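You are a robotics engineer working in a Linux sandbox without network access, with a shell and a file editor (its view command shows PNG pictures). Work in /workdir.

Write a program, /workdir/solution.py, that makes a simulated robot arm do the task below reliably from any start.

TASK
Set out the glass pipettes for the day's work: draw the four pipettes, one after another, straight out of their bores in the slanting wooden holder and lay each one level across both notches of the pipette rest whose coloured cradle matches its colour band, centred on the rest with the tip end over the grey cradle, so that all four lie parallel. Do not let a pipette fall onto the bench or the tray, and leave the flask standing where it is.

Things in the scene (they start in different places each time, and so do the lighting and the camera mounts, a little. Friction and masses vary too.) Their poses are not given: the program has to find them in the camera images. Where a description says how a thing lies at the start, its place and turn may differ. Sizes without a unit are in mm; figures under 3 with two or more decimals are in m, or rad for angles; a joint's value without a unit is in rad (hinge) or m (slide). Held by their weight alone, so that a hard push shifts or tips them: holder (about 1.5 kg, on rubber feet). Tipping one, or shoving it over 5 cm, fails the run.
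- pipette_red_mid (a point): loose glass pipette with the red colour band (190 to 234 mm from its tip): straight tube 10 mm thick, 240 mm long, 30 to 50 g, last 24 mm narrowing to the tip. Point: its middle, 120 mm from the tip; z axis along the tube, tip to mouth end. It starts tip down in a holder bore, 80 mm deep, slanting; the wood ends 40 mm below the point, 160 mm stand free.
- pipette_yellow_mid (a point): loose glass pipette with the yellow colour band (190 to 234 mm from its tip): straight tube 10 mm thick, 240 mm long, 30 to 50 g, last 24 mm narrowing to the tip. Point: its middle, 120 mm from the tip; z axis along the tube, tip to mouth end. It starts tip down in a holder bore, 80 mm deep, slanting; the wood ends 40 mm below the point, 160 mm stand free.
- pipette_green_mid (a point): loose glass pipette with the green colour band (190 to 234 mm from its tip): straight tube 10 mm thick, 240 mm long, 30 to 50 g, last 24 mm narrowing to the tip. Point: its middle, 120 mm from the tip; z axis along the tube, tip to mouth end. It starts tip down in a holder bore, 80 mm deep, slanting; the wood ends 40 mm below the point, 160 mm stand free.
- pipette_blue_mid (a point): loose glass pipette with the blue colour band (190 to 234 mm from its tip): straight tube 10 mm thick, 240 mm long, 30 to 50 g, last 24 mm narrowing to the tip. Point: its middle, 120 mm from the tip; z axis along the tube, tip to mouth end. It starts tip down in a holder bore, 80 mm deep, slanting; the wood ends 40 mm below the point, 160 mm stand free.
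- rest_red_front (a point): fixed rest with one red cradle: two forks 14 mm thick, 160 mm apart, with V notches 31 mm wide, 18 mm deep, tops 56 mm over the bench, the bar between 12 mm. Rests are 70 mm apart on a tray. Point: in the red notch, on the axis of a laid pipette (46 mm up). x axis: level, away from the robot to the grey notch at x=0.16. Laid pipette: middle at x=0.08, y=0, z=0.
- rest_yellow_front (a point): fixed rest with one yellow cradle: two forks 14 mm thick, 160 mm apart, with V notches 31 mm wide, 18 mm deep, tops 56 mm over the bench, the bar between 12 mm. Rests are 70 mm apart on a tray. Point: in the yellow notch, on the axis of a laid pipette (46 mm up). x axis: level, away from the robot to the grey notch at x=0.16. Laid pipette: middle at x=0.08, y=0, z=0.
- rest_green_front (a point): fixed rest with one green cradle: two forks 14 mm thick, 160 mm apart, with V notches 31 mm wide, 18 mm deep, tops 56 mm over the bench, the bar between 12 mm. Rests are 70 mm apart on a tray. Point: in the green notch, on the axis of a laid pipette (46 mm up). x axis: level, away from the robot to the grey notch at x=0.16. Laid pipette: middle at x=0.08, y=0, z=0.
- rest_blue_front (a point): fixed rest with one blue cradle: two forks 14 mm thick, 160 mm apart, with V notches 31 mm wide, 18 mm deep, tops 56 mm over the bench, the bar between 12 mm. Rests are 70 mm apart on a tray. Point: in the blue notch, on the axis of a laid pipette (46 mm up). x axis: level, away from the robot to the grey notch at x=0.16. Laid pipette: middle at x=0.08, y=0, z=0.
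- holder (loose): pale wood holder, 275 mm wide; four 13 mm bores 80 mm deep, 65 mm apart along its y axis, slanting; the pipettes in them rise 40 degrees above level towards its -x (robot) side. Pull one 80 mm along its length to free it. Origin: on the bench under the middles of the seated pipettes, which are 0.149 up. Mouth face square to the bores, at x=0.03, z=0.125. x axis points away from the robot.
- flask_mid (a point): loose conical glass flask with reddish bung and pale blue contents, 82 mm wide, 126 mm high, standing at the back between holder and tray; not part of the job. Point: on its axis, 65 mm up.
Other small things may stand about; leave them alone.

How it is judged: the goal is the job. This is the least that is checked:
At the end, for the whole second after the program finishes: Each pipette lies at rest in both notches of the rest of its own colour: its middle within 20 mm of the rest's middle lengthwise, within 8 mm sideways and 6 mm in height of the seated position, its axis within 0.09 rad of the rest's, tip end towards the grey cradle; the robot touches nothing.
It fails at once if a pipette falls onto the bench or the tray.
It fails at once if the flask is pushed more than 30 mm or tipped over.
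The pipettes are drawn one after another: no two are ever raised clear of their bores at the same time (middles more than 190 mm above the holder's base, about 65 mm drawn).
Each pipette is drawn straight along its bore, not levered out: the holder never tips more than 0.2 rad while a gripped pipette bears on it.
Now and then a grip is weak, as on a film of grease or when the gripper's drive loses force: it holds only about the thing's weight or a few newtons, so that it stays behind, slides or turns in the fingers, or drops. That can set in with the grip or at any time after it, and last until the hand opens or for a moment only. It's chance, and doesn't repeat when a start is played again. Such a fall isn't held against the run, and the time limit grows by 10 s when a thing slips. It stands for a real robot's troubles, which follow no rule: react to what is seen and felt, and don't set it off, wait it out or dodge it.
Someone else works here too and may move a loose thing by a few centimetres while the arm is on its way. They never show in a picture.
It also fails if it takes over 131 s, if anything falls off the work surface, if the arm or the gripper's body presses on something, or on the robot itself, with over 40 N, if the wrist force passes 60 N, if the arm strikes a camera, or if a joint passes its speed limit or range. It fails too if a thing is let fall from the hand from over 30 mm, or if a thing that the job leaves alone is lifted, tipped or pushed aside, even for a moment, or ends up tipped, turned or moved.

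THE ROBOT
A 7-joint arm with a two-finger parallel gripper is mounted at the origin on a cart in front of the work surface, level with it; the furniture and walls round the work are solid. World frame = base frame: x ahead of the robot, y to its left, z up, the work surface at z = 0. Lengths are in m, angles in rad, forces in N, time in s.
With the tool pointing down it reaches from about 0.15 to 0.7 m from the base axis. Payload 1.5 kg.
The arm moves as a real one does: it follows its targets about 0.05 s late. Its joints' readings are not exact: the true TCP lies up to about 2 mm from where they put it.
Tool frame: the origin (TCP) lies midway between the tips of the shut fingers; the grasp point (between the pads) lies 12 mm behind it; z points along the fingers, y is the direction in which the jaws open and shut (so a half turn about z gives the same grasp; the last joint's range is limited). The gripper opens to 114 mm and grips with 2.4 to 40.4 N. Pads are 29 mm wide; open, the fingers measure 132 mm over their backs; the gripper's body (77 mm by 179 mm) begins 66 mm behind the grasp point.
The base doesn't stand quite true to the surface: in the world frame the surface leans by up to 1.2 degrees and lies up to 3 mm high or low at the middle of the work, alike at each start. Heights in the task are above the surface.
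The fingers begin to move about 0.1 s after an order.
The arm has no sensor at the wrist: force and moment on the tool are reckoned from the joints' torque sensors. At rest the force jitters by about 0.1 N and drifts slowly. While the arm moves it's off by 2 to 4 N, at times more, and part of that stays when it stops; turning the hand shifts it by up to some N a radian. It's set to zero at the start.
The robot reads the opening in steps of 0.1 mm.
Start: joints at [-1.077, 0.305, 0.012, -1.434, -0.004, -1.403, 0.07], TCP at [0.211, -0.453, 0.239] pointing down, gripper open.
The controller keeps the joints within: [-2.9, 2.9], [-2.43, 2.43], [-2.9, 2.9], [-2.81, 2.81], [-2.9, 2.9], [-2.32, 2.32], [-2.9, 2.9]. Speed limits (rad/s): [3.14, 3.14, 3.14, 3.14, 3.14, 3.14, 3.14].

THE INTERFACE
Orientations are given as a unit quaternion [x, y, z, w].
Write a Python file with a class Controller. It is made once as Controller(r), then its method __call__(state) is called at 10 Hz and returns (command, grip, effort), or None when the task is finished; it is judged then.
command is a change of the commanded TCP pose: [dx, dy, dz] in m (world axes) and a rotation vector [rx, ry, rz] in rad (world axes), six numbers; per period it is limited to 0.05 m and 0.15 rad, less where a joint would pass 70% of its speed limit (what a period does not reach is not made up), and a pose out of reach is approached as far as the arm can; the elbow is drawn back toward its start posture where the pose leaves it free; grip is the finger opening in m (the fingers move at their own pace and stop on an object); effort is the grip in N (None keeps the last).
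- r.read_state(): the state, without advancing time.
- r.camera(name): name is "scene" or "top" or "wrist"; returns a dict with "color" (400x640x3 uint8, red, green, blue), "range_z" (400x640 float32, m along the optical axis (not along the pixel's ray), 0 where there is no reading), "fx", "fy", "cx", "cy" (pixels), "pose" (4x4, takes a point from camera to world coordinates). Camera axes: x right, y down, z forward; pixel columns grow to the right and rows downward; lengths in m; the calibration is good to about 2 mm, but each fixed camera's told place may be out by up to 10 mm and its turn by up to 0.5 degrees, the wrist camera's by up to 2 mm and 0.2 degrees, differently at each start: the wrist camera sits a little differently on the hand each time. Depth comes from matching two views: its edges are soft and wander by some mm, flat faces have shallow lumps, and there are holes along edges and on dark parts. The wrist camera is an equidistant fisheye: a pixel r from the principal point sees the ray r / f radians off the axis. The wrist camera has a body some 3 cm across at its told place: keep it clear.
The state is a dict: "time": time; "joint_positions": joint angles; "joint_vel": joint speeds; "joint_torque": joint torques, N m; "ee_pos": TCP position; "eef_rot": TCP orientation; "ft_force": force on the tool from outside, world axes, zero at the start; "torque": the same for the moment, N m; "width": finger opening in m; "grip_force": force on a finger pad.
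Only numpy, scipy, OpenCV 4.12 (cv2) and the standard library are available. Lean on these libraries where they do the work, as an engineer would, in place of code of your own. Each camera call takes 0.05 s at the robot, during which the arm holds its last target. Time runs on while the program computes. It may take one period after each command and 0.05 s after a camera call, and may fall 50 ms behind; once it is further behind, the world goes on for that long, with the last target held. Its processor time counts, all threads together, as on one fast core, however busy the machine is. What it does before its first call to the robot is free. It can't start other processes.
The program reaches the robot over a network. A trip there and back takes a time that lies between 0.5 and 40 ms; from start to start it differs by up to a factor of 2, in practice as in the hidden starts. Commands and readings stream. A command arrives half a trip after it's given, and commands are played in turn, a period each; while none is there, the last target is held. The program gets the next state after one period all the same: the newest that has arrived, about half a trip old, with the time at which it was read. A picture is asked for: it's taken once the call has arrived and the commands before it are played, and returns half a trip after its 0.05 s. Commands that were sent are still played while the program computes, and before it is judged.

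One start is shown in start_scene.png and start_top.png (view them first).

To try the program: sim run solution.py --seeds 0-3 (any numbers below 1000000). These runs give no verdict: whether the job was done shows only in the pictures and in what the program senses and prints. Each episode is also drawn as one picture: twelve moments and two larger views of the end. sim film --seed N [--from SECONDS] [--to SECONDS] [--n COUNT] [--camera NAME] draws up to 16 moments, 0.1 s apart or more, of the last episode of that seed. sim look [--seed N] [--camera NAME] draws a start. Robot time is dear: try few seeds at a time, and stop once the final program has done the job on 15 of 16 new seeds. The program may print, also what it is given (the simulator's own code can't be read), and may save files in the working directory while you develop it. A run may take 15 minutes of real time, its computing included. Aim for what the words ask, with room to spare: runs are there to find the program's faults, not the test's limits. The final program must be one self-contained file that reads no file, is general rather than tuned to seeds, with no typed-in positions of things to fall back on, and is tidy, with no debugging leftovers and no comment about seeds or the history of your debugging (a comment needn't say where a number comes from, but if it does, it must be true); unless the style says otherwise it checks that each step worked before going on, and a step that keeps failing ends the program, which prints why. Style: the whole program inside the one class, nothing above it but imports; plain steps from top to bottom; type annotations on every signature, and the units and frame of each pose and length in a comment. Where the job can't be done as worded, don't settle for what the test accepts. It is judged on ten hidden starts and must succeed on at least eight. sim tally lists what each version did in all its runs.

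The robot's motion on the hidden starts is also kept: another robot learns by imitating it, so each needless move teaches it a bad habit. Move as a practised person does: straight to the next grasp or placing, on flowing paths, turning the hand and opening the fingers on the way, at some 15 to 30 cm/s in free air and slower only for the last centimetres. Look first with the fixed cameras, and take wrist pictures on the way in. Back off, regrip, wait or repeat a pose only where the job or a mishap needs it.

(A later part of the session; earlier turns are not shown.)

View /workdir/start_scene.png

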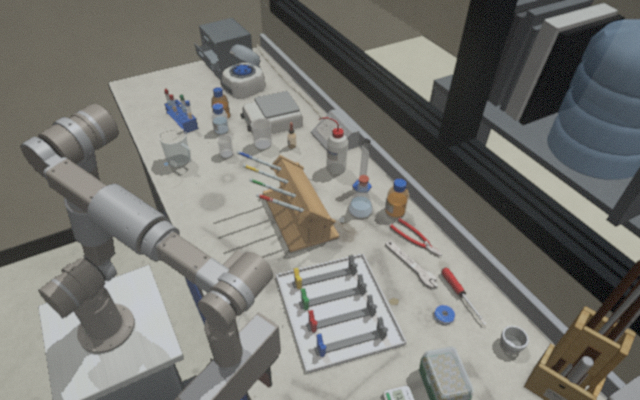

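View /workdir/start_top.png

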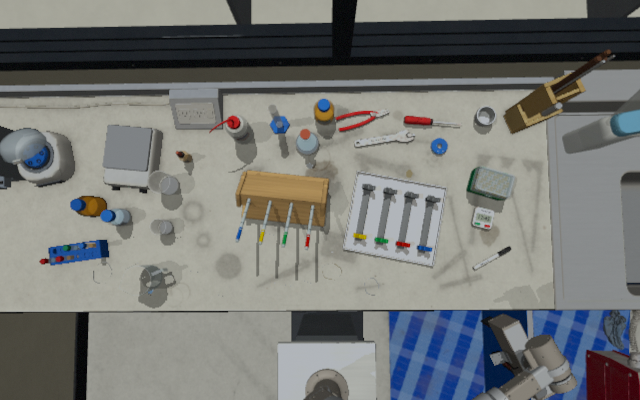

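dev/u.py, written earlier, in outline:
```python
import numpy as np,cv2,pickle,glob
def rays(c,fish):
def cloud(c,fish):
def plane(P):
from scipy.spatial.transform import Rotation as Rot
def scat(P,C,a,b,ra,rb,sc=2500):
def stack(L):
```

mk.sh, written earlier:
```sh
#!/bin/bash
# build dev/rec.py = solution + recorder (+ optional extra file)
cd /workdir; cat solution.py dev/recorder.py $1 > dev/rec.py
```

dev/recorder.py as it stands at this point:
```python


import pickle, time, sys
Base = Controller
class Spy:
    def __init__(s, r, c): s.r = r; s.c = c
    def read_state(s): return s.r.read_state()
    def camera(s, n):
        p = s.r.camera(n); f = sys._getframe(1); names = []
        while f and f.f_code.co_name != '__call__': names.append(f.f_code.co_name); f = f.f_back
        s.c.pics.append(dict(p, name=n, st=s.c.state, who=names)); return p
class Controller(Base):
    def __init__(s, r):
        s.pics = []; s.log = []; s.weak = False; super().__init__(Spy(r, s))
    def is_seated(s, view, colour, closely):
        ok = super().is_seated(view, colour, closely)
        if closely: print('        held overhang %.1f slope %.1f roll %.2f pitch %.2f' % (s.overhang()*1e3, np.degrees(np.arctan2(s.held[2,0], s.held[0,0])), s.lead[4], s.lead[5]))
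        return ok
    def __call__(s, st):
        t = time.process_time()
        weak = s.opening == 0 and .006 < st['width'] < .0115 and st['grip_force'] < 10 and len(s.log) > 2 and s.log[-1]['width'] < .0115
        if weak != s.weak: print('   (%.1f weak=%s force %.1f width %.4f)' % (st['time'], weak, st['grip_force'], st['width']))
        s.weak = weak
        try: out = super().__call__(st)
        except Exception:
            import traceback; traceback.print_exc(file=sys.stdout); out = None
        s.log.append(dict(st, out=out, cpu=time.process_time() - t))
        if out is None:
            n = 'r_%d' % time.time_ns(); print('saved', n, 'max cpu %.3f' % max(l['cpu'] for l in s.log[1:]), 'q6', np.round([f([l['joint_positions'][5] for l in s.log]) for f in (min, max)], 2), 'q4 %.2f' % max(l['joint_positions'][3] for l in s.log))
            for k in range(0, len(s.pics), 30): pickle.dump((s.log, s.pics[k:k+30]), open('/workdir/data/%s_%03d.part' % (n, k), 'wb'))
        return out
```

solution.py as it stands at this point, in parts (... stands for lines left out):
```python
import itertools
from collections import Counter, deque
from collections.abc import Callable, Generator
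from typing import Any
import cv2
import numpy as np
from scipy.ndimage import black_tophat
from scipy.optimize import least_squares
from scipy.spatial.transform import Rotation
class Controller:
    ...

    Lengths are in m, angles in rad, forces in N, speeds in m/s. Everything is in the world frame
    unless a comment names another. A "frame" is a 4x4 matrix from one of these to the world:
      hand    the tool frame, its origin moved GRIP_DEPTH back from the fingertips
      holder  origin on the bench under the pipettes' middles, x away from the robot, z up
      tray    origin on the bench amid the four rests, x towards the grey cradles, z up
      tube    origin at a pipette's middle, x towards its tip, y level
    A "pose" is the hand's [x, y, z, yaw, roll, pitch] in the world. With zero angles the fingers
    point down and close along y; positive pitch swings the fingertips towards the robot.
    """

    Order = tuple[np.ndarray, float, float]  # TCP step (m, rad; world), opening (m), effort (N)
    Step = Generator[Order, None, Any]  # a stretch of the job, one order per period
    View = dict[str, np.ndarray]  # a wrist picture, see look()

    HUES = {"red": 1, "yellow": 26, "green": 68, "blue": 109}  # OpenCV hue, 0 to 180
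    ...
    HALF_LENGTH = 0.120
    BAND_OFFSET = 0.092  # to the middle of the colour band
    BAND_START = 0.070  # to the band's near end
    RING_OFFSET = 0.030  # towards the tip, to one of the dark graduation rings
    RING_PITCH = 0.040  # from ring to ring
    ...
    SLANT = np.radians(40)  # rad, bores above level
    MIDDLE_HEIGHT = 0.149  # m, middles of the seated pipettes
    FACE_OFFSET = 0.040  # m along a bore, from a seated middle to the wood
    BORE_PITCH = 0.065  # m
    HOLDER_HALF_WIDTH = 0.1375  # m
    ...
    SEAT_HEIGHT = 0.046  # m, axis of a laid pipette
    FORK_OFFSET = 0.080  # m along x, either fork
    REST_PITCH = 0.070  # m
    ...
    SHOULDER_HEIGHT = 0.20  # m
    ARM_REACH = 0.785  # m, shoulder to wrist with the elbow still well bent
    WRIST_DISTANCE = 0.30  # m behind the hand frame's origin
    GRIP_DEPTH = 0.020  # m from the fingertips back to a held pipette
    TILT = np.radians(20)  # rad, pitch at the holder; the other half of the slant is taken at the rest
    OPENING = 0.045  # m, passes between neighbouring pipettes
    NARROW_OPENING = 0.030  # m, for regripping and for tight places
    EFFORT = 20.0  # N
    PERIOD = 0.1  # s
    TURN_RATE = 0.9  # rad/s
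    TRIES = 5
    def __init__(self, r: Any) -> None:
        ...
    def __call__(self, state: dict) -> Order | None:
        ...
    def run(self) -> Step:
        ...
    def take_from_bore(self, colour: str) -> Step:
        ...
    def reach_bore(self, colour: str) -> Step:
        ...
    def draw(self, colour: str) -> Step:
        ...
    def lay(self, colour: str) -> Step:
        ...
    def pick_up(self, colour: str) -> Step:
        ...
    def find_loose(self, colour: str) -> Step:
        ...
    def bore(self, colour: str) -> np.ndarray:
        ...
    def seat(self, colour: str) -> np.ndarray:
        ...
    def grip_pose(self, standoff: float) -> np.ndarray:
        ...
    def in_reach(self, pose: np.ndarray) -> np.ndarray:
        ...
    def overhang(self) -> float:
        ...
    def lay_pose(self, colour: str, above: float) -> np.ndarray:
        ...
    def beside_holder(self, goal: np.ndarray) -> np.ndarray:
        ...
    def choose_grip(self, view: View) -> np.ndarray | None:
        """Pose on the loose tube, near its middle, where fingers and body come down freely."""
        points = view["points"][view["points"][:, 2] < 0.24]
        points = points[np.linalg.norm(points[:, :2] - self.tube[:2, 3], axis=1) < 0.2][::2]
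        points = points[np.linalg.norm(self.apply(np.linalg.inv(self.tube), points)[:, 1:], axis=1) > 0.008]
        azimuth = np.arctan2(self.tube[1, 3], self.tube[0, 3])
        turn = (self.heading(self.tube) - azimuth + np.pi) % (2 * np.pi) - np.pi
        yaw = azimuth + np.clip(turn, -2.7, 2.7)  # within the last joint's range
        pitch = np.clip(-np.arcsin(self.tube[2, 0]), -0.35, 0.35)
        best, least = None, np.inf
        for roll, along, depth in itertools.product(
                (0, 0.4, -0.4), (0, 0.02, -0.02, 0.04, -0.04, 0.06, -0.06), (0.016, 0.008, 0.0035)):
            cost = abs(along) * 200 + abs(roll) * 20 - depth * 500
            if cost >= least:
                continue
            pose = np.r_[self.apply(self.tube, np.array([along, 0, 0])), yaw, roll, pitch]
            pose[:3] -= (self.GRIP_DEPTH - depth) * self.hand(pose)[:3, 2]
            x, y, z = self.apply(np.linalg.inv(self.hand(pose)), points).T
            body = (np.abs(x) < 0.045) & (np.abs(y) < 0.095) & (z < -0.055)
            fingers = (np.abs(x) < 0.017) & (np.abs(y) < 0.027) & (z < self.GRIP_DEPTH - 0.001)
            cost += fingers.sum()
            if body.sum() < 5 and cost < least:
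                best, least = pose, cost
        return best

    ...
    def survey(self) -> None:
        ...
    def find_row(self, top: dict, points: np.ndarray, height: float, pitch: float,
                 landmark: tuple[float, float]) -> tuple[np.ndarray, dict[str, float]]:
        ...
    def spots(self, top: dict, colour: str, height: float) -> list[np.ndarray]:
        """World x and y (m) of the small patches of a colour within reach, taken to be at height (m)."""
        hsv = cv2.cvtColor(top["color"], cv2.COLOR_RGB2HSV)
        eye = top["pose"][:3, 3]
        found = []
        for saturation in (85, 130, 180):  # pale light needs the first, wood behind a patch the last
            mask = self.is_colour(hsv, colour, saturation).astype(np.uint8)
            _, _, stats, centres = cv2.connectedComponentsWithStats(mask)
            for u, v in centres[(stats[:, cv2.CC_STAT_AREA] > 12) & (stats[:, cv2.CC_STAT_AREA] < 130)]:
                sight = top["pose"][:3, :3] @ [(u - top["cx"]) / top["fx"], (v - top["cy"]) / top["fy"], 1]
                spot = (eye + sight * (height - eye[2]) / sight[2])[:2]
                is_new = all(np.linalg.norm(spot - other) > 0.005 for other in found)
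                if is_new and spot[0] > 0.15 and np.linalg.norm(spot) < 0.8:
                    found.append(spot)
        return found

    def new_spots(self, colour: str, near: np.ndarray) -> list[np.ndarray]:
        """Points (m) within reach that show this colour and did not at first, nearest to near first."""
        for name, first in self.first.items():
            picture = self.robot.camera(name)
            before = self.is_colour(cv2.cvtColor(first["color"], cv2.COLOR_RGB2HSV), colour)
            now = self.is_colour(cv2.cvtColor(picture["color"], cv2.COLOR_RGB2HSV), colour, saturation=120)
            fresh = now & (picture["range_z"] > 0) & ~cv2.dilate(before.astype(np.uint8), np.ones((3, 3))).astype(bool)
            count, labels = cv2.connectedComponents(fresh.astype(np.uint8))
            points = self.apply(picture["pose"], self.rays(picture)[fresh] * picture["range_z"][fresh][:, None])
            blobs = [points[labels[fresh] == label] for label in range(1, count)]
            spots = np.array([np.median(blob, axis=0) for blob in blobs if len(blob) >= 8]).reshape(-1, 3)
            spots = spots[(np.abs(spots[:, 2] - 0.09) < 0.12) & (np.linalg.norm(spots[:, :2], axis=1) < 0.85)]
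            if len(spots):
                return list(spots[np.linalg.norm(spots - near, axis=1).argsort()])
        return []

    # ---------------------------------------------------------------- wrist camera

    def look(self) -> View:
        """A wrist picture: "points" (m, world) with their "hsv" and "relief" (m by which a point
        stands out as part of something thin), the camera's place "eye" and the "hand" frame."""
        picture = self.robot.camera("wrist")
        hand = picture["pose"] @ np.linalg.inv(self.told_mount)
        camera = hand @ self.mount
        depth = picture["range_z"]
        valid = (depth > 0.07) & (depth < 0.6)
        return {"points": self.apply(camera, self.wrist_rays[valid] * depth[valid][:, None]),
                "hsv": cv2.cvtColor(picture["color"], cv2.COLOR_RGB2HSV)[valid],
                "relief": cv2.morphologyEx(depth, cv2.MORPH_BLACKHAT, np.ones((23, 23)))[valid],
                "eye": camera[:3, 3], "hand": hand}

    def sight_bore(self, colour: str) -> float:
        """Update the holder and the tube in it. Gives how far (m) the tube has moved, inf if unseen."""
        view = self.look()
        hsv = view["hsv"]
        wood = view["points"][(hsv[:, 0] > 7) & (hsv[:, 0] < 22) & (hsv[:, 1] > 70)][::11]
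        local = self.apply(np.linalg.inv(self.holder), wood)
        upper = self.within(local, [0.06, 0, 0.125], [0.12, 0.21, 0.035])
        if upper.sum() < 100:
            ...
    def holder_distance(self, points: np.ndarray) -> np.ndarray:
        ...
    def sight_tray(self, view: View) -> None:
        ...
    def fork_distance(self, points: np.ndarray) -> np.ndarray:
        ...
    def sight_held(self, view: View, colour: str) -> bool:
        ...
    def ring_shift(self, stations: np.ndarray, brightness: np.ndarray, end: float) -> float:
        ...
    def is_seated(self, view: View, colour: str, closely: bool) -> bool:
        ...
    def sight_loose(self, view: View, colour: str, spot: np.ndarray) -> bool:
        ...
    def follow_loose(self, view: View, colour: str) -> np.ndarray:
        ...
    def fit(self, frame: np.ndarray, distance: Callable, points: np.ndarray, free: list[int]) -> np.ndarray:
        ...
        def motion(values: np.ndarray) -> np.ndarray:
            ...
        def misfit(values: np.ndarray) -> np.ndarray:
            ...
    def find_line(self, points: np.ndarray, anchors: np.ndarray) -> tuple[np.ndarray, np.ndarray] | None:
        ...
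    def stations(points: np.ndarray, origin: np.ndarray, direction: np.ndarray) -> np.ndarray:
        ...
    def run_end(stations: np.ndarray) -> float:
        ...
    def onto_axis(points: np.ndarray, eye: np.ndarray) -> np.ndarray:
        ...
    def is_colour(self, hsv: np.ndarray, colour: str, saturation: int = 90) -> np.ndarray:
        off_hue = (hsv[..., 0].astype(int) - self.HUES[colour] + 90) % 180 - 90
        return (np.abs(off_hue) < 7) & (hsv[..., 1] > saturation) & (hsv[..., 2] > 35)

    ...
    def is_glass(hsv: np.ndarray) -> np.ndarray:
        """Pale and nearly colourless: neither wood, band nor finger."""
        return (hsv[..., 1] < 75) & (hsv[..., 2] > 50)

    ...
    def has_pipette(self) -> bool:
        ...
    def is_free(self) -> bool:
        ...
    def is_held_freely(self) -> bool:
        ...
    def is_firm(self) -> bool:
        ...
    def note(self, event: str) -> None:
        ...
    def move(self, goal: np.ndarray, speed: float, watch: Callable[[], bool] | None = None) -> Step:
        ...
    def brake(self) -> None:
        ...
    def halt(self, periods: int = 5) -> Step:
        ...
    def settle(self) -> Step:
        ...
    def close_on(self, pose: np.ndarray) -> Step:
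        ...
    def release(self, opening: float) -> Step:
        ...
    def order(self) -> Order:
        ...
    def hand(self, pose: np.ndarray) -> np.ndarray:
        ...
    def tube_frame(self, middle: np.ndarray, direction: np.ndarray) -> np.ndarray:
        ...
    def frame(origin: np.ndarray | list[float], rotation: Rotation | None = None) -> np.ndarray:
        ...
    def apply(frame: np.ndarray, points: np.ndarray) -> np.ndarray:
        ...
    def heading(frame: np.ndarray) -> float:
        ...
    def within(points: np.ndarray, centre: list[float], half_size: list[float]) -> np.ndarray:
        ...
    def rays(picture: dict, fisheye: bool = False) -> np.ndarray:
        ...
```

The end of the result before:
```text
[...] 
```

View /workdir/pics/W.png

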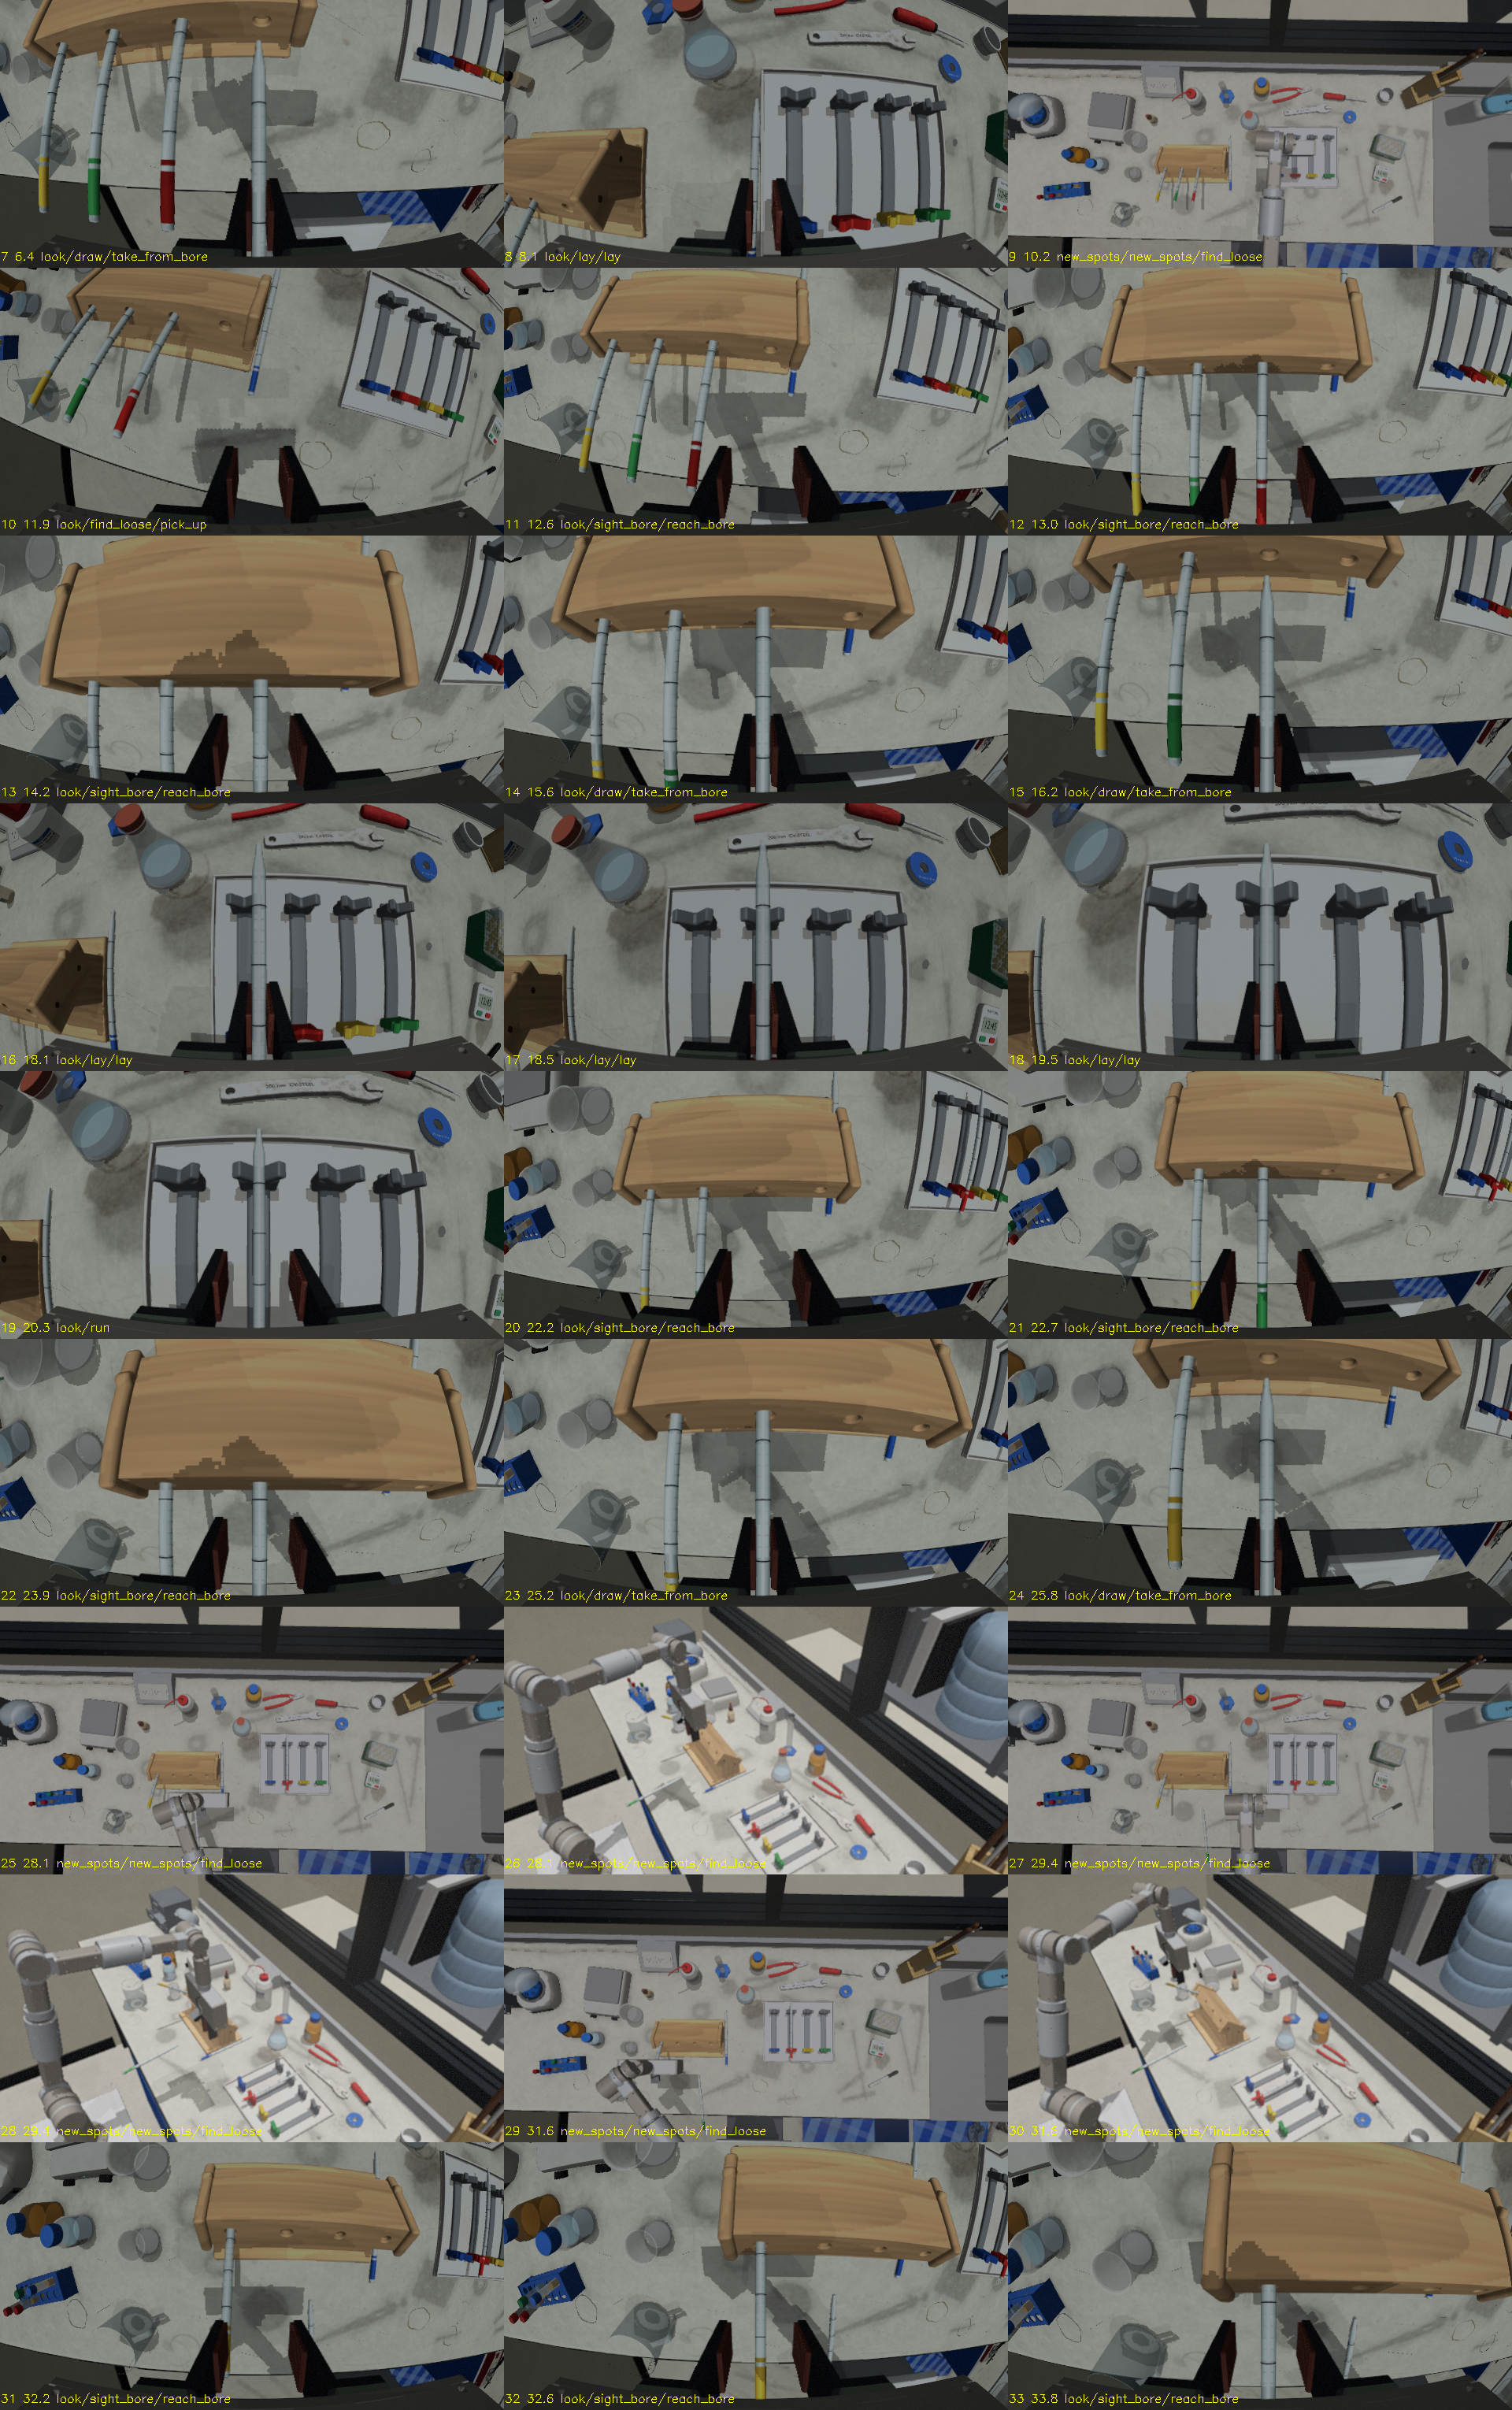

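```bash
cd /workdir; python3 - <<'E'
s=open('solution.py').read()
def rep(a,b):
    global s
    assert s.count(a)==1,a
    s=s.replace(a,b)
a=s.index("    def new_spots(");b=s.index("    # ---------------------------------------------------------------- wrist camera")
s=s[:a]+'''    def new_spots(self, colour: str, near: np.ndarray) -> list[np.ndarray]:
        """Places (m) low over the bench that show this colour and did not at first, nearest to near first."""
        for name, first in self.first.items():
            picture = self.robot.camera(name)
            before = self.is_colour(cv2.cvtColor(first["color"], cv2.COLOR_RGB2HSV), colour, saturation=60)
            before = cv2.dilate(before.astype(np.uint8), np.ones((3, 3)))
            now = self.is_colour(cv2.cvtColor(picture["color"], cv2.COLOR_RGB2HSV), colour)
            count, labels, stats, centres = cv2.connectedComponentsWithStats((now > before).astype(np.uint8))
            spots = []
            for label in np.flatnonzero((stats[:, cv2.CC_STAT_AREA] >= 8) & (stats[:, cv2.CC_STAT_AREA] < 200)):
                spot = self.at_height(picture, centres[label], 0.02)
                depths = picture["range_z"][(labels == label) & (picture["range_z"] > 0)]
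                if len(depths):  # a thin tube often has none
                    spot = self.nearer(picture, spot, np.median(depths))
                if spot[2] < 0.21 and spot[0] > 0.1 and np.linalg.norm(spot[:2]) < 0.85:
                    spots.append(spot)
            if spots:
                return [spots[i] for i in np.linalg.norm(np.array(spots) - near, axis=1).argsort()]
        return []

    @staticmethod
    def at_height(picture: dict, pixel: np.ndarray, height: float) -> np.ndarray:
        """The point (m) at this height on a fixed camera's ray through pixel (column, row)."""
        ray = np.r_[(pixel - [picture["cx"], picture["cy"]]) / [picture["fx"], picture["fy"]], 1]
        sight, eye = picture["pose"][:3, :3] @ ray, picture["pose"][:3, 3]
        return eye + sight * (height - eye[2]) / sight[2]

    @staticmethod
    def nearer(picture: dict, point: np.ndarray, depth: float) -> np.ndarray:
        """The point (m) drawn along its ray to this depth (m), unless that lies further off."""
        eye, axis = picture["pose"][:3, 3], picture["pose"][:3, 2]
        return eye + (point - eye) * min(depth / ((point - eye) @ axis), 1.0)

'''+s[b:]
s=s.replace("count, labels, stats, centres = cv2.conn","_, labels, stats, centres = cv2.conn")
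rep('''        eye = top["pose"][:3, 3]
        found = []''','''        found = []''')
rep('''            for u, v in centres[(stats''','''            for pixel in centres[(stats''')
rep('''                sight = top["pose"][:3, :3] @ [(u - top["cx"]) / top["fx"], (v - top["cy"]) / top["fy"], 1]
                spot = (eye + sight * (height - eye[2]) / sight[2])[:2]
''','''                spot = self.at_height(top, pixel, height)[:2]
''')
rep('''        for roll, along, depth in itertools.product(
                (0, 0.4, -0.4), (0, 0.02, -0.02, 0.04, -0.04, 0.06, -0.06), (0.016, 0.008, 0.0035)):
            cost = abs(along) * 200 + abs(roll) * 20 - depth * 500
''','''        leans = ((0, 0), (0.4, 0), (-0.4, 0), (0, -0.25))  # rad: roll, extra pitch
        places = (0, 0.02, -0.02, 0.04, -0.04, 0.06, -0.06, -0.085, -0.105)  # m from the middle to the tip
        depths = (0.016, 0.008, 0.0035, 0.001)  # m, fingertips past the tube's axis
        for (roll, lean), along, depth in itertools.product(leans, places, depths):
            cost = 200 * abs(along) + 30 * abs(roll + lean) + 0.03 / depth
''')
rep("yaw, roll, pitch]\n            pose[:3] -=","yaw, roll, pitch + lean]\n            pose[:3] -=")
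rep("(hsv[..., 2] > 50)","(hsv[..., 2] > 40)")
rep("(hsv[..., 2] > 35)","(hsv[..., 2] > 30)")
open('solution.py','w').write(s)
r=open('dev/recorder.py').read()
r=r.replace("    def __call__(s, st):","""    def sight_bore(s, colour):
        h = s.holder.copy(); o = super().sight_bore(colour); d = np.linalg.norm((s.holder - h)[:3, 3])
        if d > 0.016: print('        %.1f holder shift %.3f turn %.3f' % (s.state['time'], d, s.heading(s.holder) - s.heading(h)))
        return o
    def __call__(s, st):""")
open('dev/recorder.py','w').write(r)
E
cat > dev/off4.py <<'E'
import sys;sys.path.insert(0,'.')
from u import *
from solution import Controller
import time
log,pics=load('437421')
class R:
    def camera(s,n):
        s.i+=1;return pics[s.i-1]
r=R();r.i=0;c=Controller(r);c.state=log[0];c.survey()
for i,col in((9,'blue'),(25,'green'),(27,'green'),(29,'green'),(40,'blue')):
    r.i=i;sp=c.new_spots(col,np.array([.4,.1,0]));print(i,sp)
    if col=='blue':
        r.i=i+1;v=c.look();print(c.sight_loose(v,col,sp[0]),c.tube[:3,3]);t=time.process_time();print(c.choose_grip(v),time.process_time()-t)
E
OMP_NUM_THREADS=1 python3 dev/off4.py
cat > dev/inj_weak.py <<'E'


Rec = Controller
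class Controller(Rec):
    def __init__(s, r):
        super().__init__(r); s.rg = np.random.default_rng(); s.plan = {}; s.at = None; s.hide = False; s.ns = 0
    def survey(s):
        super().survey(); a = s.rg.uniform(0, 6.3)
        s.holder = s.holder @ s.frame([.04*np.cos(a), .04*np.sin(a), 0], Rotation.from_euler('z', s.rg.uniform(-.15, .15)))
    def sight_bore(s, colour):
        o = super().sight_bore(colour); s.ns += 1
        if s.ns in (4, 11):
            a = s.rg.uniform(0, 6.3); d = np.array([.03*np.cos(a), .03*np.sin(a), 0]); s.holder[:3, 3] += d; s.tube[:3, 3] += d; print('INJECT shift', d.round(3))
        return o
    def draw(s, colour):
        if colour not in s.plan:
            s.plan[colour] = 1; dt = s.rg.uniform(0.0, 1.6) if len(s.plan) < 4 else s.rg.uniform(1.4, 3); s.at = s.state['time'] + dt; s.hide = s.rg.random() < .5
            print('INJECT weak at %.1f (+%.1f) hidden=%s' % (s.at, dt, s.hide))
        return (yield from super().draw(colour))
    def is_firm(s): return s.is_held_freely() if s.hide else super().is_firm()
    def sight_held(s, v, c):
        o = super().sight_held(v, c); print('        %.1f held free=%s over %.1f slope %.1f' % (s.state['time'], o, s.overhang()*1e3, np.degrees(np.arctan2(s.held[2,0], s.held[0,0])))); return o
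    def order(s):
        c, g, e = super().order()
        if g > 0: s.at = None; s.hide = False
        if s.at and s.state['time'] >= s.at: e = 2.4
        return c, g, e
E
dev/mk.sh dev/inj_weak.py; time sim run dev/rec.py --seeds 16,24,14,13
```

```text
9 [array([0.4843, 0.1182, 0.02  ])]
True [0.5759 0.1284 0.0065]
None 0.17336130900000013
25 [array([0.2092, 0.205 , 0.02  ])]
27 [array([0.2104, 0.2041, 0.02  ])]
29 [array([0.2125, 0.2035, 0.02  ])]
40 [array([0.4843, 0.1182, 0.02  ])]
True [0.576  0.1285 0.0065]
None 0.16150825000000002
seed 16: ran (46.89 s, 0.17 s of it while the program computed)
  peaks (forces smoothed over 0.04 s; joint_speed as a share of its limit): {'wrist_N': 10.25, 'joint_speed': 0.49}
  printed:
            2.6 holder shift 0.036 turn 0.081
    INJECT weak at 5.0 (+0.0) hidden=False
       (5.2 weak=True force 2.4 width 0.0099)
      5.2 s  yellow slips while drawn
            5.4 held free=False over -1.1 slope 19.8
       (5.6 weak=False force 20.0 width 0.0095)
            7.6 held free=False over 34.2 slope 19.4
      7.6 s  yellow slips while drawn
            7.9 held free=False over 34.1 slope 19.3
            10.8 held free=False over 10.7 slope 16.8
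            11.4 held free=True over -28.3 slope 16.8
            12.8 held free=True over -28.3 slope 16.8
            13.3 held free=True over -28.7 slope 16.8
            14.2 held free=True over -28.7 slope 17.0
            held overhang -28.7 slope 17.0 roll 0.00 pitch -0.29
     15.0 s  yellow laid
    INJECT shift [ 0.014 -0.027  0.   ]
            16.8 holder shift 0.029 turn 0.001
     16.8 s  green is not where it was seen
    INJECT weak at 20.9 (+1.5) hidden=True
            20.1 held free=False over -0.6 slope 19.6
            20.7 held free=True over 0.4 slope 19.8
       (21.1 weak=True force 2.4 width 0.0099)
            22.6 held free=True over 2.4 slope 19.7
            23.1 held free=True over 0.3 slope 19.7
            24.1 held free=True over 1.9 slope 19.8
       (24.3 weak=False force 20.0 width 0.0094)
            held overhang 1.9 slope 19.8 roll 0.00 pitch -0.34
     24.9 s  green laid
    INJECT shift [ 0.02  -0.022  0.   ]
    INJECT weak at 29.7 (+0.6) hidden=True
            29.8 held free=True over -46.2 slope 20.5
       (30.4 weak=True force 2.4 width 0.0099)
            30.4 held free=True over 0.4 slope 18.5
            32.2 held free=True over -2.1 slope 18.4
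            32.7 held free=True over -1.2 slope 18.4
            33.7 held free=True over -0.7 slope 18.4
       (33.9 weak=False force 20.0 width 0.0095)
            held overhang -0.7 slope 18.4 roll 0.00 pitch -0.32
     34.5 s  blue laid
            36.4 holder shift 0.022 turn 0.004
    INJECT weak at 41.3 (+2.6) hidden=False
            39.4 held free=False over 0.4 slope 19.5
            40.0 held free=True over 1.9 slope 19.8
       (41.5 weak=True force 2.4 width 0.0099)
            42.8 held free=True over 2.1 slope 19.5
            43.2 held free=True over 2.3 slope 19.6
            44.2 held free=True over 2.4 slope 19.6
       (44.4 weak=False force 20.0 width 0.0094)
            held overhang 2.4 slope 19.6 roll 0.00 pitch -0.34
     45.0 s  red laid
    saved r_1799224666750763933 max cpu 0.168 q6 [-1.85 -0.58] q4 -0.90
seed 24: ran (54.1 s, 0.06 s of it while the program computed)
  peaks (forces smoothed over 0.04 s; joint_speed as a share of its limit): {'wrist_N': 8.38, 'joint_speed': 0.62}
  printed:
            2.6 holder shift 0.053 turn 0.053
    INJECT weak at 6.2 (+1.3) hidden=True
            5.7 held free=False over -0.8 slope 19.4
            6.2 held free=True over 1.3 slope 19.7
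       (6.5 weak=True force 2.4 width 0.0099)
            7.5 held free=True over 0.5 slope 19.5
            8.0 held free=True over 0.3 slope 19.4
            8.9 held free=True over 0.5 slope 19.4
       (9.1 weak=False force 20.0 width 0.0094)
            held overhang 0.5 slope 19.4 roll 0.30 pitch -0.34
      9.7 s  yellow laid
    INJECT shift [ 0.03 -0.    0.  ]
            11.5 holder shift 0.030 turn 0.004
     11.5 s  red is not where it was seen
    INJECT weak at 14.4 (+0.3) hidden=False
       (14.5 weak=True force 2.4 width 0.0099)
     14.5 s  red slips while drawn
            14.7 held free=False over -0.9 slope 18.7
       (15.6 weak=False force 20.0 width 0.0094)
            17.6 held free=False over -0.8 slope 19.5
            18.2 held free=True over 0.6 slope 19.7
            19.7 held free=True over 0.6 slope 19.6
            20.1 held free=True over 1.1 slope 19.6
            21.1 held free=True over 1.0 slope 19.7
            held overhang 1.0 slope 19.7 roll 0.00 pitch -0.34
     21.9 s  red laid
    INJECT shift [-0.003 -0.03   0.   ]
    INJECT weak at 26.2 (+0.4) hidden=False
     26.4 s  blue slips while drawn
            26.6 held free=True over -54.9 slope 22.3
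     28.9 s  blue fell from the fingers
            39.9 held free=True over -59.7 slope 2.3
            40.3 held free=True over -59.1 slope 2.4
            41.3 held free=True over -58.8 slope 3.2
            held overhang -58.8 slope 3.2 roll 0.00 pitch -0.04
     42.1 s  blue laid
    INJECT weak at 48.2 (+1.9) hidden=True
            47.0 held free=False over -1.2 slope 19.5
            47.5 held free=True over -0.9 slope 19.6
       (48.3 weak=True force 2.4 width 0.0098)
            50.0 held free=True over -0.5 slope 19.3
            50.5 held free=True over -0.8 slope 19.3
            51.4 held free=True over 0.4 slope 19.3
       (51.6 weak=False force 20.0 width 0.0093)
            held overhang 0.4 slope 19.3 roll 0.00 pitch -0.34
     52.2 s  green laid
    saved r_1799224685134157069 max cpu 0.145 q6 [-2.11 -0.47] q4 -0.57
seed 14: ran (42.52 s, 0.11 s of it while the program computed)
  peaks (forces smoothed over 0.04 s; joint_speed as a share of its limit): {'wrist_N': 10.48, 'joint_speed': 0.39}
  printed:
            3.0 holder shift 0.047 turn -0.027
    INJECT weak at 5.6 (+0.1) hidden=True
       (5.8 weak=True force 2.4 width 0.0098)
            6.2 held free=False over -1.0 slope 19.6
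            6.8 held free=True over 0.0 slope 19.9
            8.8 held free=True over 0.6 slope 19.8
            9.4 held free=True over -0.7 slope 19.8
            10.3 held free=True over 1.5 slope 20.2
       (10.5 weak=False force 20.0 width 0.0093)
            held overhang 1.5 slope 20.2 roll 0.00 pitch -0.35
     11.1 s  green laid
    INJECT shift [ 0.021 -0.021  0.   ]
            13.5 holder shift 0.030 turn 0.004
     13.5 s  blue is not where it was seen
    INJECT weak at 16.2 (+0.1) hidden=True
       (16.3 weak=True force 2.4 width 0.0098)
            16.7 held free=False over -0.8 slope 19.5
            17.3 held free=True over 0.5 slope 19.7
            18.8 held free=True over 0.8 slope 19.6
            19.3 held free=True over -0.1 slope 19.7
            20.3 held free=True over 1.6 slope 19.6
       (20.5 weak=False force 20.0 width 0.0092)
            held overhang 1.6 slope 19.6 roll 0.00 pitch -0.34
     21.1 s  blue laid
    INJECT shift [0.011 0.028 0.   ]
    INJECT weak at 25.2 (+0.3) hidden=True
            25.6 held free=True over -60.9 slope 19.5
       (26.2 weak=True force 2.4 width 0.0099)
            26.2 held free=True over -4.9 slope 15.3
            28.1 held free=True over -6.4 slope 15.2
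            28.6 held free=True over -6.0 slope 15.3
            29.6 held free=True over -4.8 slope 15.3
       (29.7 weak=False force 20.0 width 0.0095)
            held overhang -4.8 slope 15.3 roll 0.00 pitch -0.27
     30.3 s  red laid
            32.3 holder shift 0.023 turn -0.012
    INJECT weak at 36.9 (+2.2) hidden=False
            35.4 held free=False over -0.0 slope 19.7
            36.0 held free=True over 1.7 slope 19.9
       (37.0 weak=True force 2.4 width 0.0098)
            38.3 held free=True over 1.2 slope 19.3
            38.8 held free=True over 2.7 slope 19.2
            39.8 held free=True over 2.4 slope 20.0
       (40.0 weak=False force 20.0 width 0.0092)
            held overhang 2.4 slope 20.0 roll 0.00 pitch -0.33
     40.6 s  yellow laid
    saved r_1799224638842561071 max cpu 0.203 q6 [-1.85 -0.36] q4 -0.96
seed 13: ran (45.98 s, 0.07 s of it while the program computed)
  peaks (forces smoothed over 0.04 s; joint_speed as a share of its limit): {'wrist_N': 8.84, 'joint_speed': 0.47}
  printed:
            3.1 holder shift 0.046 turn 0.073
    INJECT weak at 6.8 (+1.3) hidden=True
            6.2 held free=False over -1.2 slope 19.4
            6.8 held free=True over 0.1 slope 19.5
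       (7.1 weak=True force 2.4 width 0.0099)
            8.8 held free=True over 0.3 slope 19.4
            9.3 held free=True over -0.3 slope 18.1
            10.3 held free=True over 0.3 slope 18.3
       (10.4 weak=False force 20.0 width 0.0095)
            held overhang 0.3 slope 18.3 roll 0.00 pitch -0.32
     11.1 s  blue laid
    INJECT shift [-0.029 -0.007  0.   ]
            13.3 holder shift 0.030 turn 0.003
     13.3 s  red is not where it was seen
    INJECT weak at 16.6 (+0.8) hidden=True
            16.5 held free=False over -1.0 slope 19.3
       (16.8 weak=True force 2.4 width 0.0099)
            17.1 held free=True over 0.8 slope 19.3
            19.3 held free=True over 0.4 slope 19.3
            19.8 held free=True over 1.3 slope 19.3
            20.8 held free=True over 1.2 slope 19.6
       (20.9 weak=False force 20.0 width 0.0094)
            held overhang 1.2 slope 19.6 roll 0.00 pitch -0.34
     21.5 s  red laid
    INJECT shift [ 0.005 -0.029  0.   ]
    INJECT weak at 27.4 (+1.4) hidden=True
            26.6 held free=True over -36.4 slope 21.0
            27.2 held free=True over -2.4 slope 20.2
       (27.5 weak=True force 2.4 width 0.0099)
            30.2 held free=True over -2.6 slope 19.9
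            30.7 held free=True over -2.9 slope 19.5
            31.7 held free=True over -3.1 slope 19.6
       (31.9 weak=False force 20.0 width 0.0094)
            held overhang -3.1 slope 19.6 roll 0.00 pitch -0.34
     32.5 s  green laid
    INJECT weak at 39.0 (+1.4) hidden=False
            38.3 held free=False over 0.5 slope 20.8
            38.9 held free=True over 2.0 slope 21.3
       (39.1 weak=True force 2.4 width 0.0099)
            41.8 held free=True over 2.2 slope 21.0
            42.3 held free=True over 2.4 slope 21.0
            43.3 held free=True over 3.0 slope 21.1
       (43.5 weak=False force 20.0 width 0.0094)
            held overhang 3.0 slope 21.1 roll 0.00 pitch -0.37
     44.1 s  yellow laid
    saved r_1799224650890264088 max cpu 0.140 q6 [-1.9  -0.57] q4 -0.56
seed 13 drawn, picture: /workdir/pics/film_42_13.png
seed 14 drawn, picture: /workdir/pics/film_42_14.png
seed 16 drawn, picture: /workdir/pics/film_42_16.png
seed 24 drawn, picture: /workdir/pics/film_42_24.png
4 run

real	3m55.902s
user	0m0.051s
sys	0m0.020s
```

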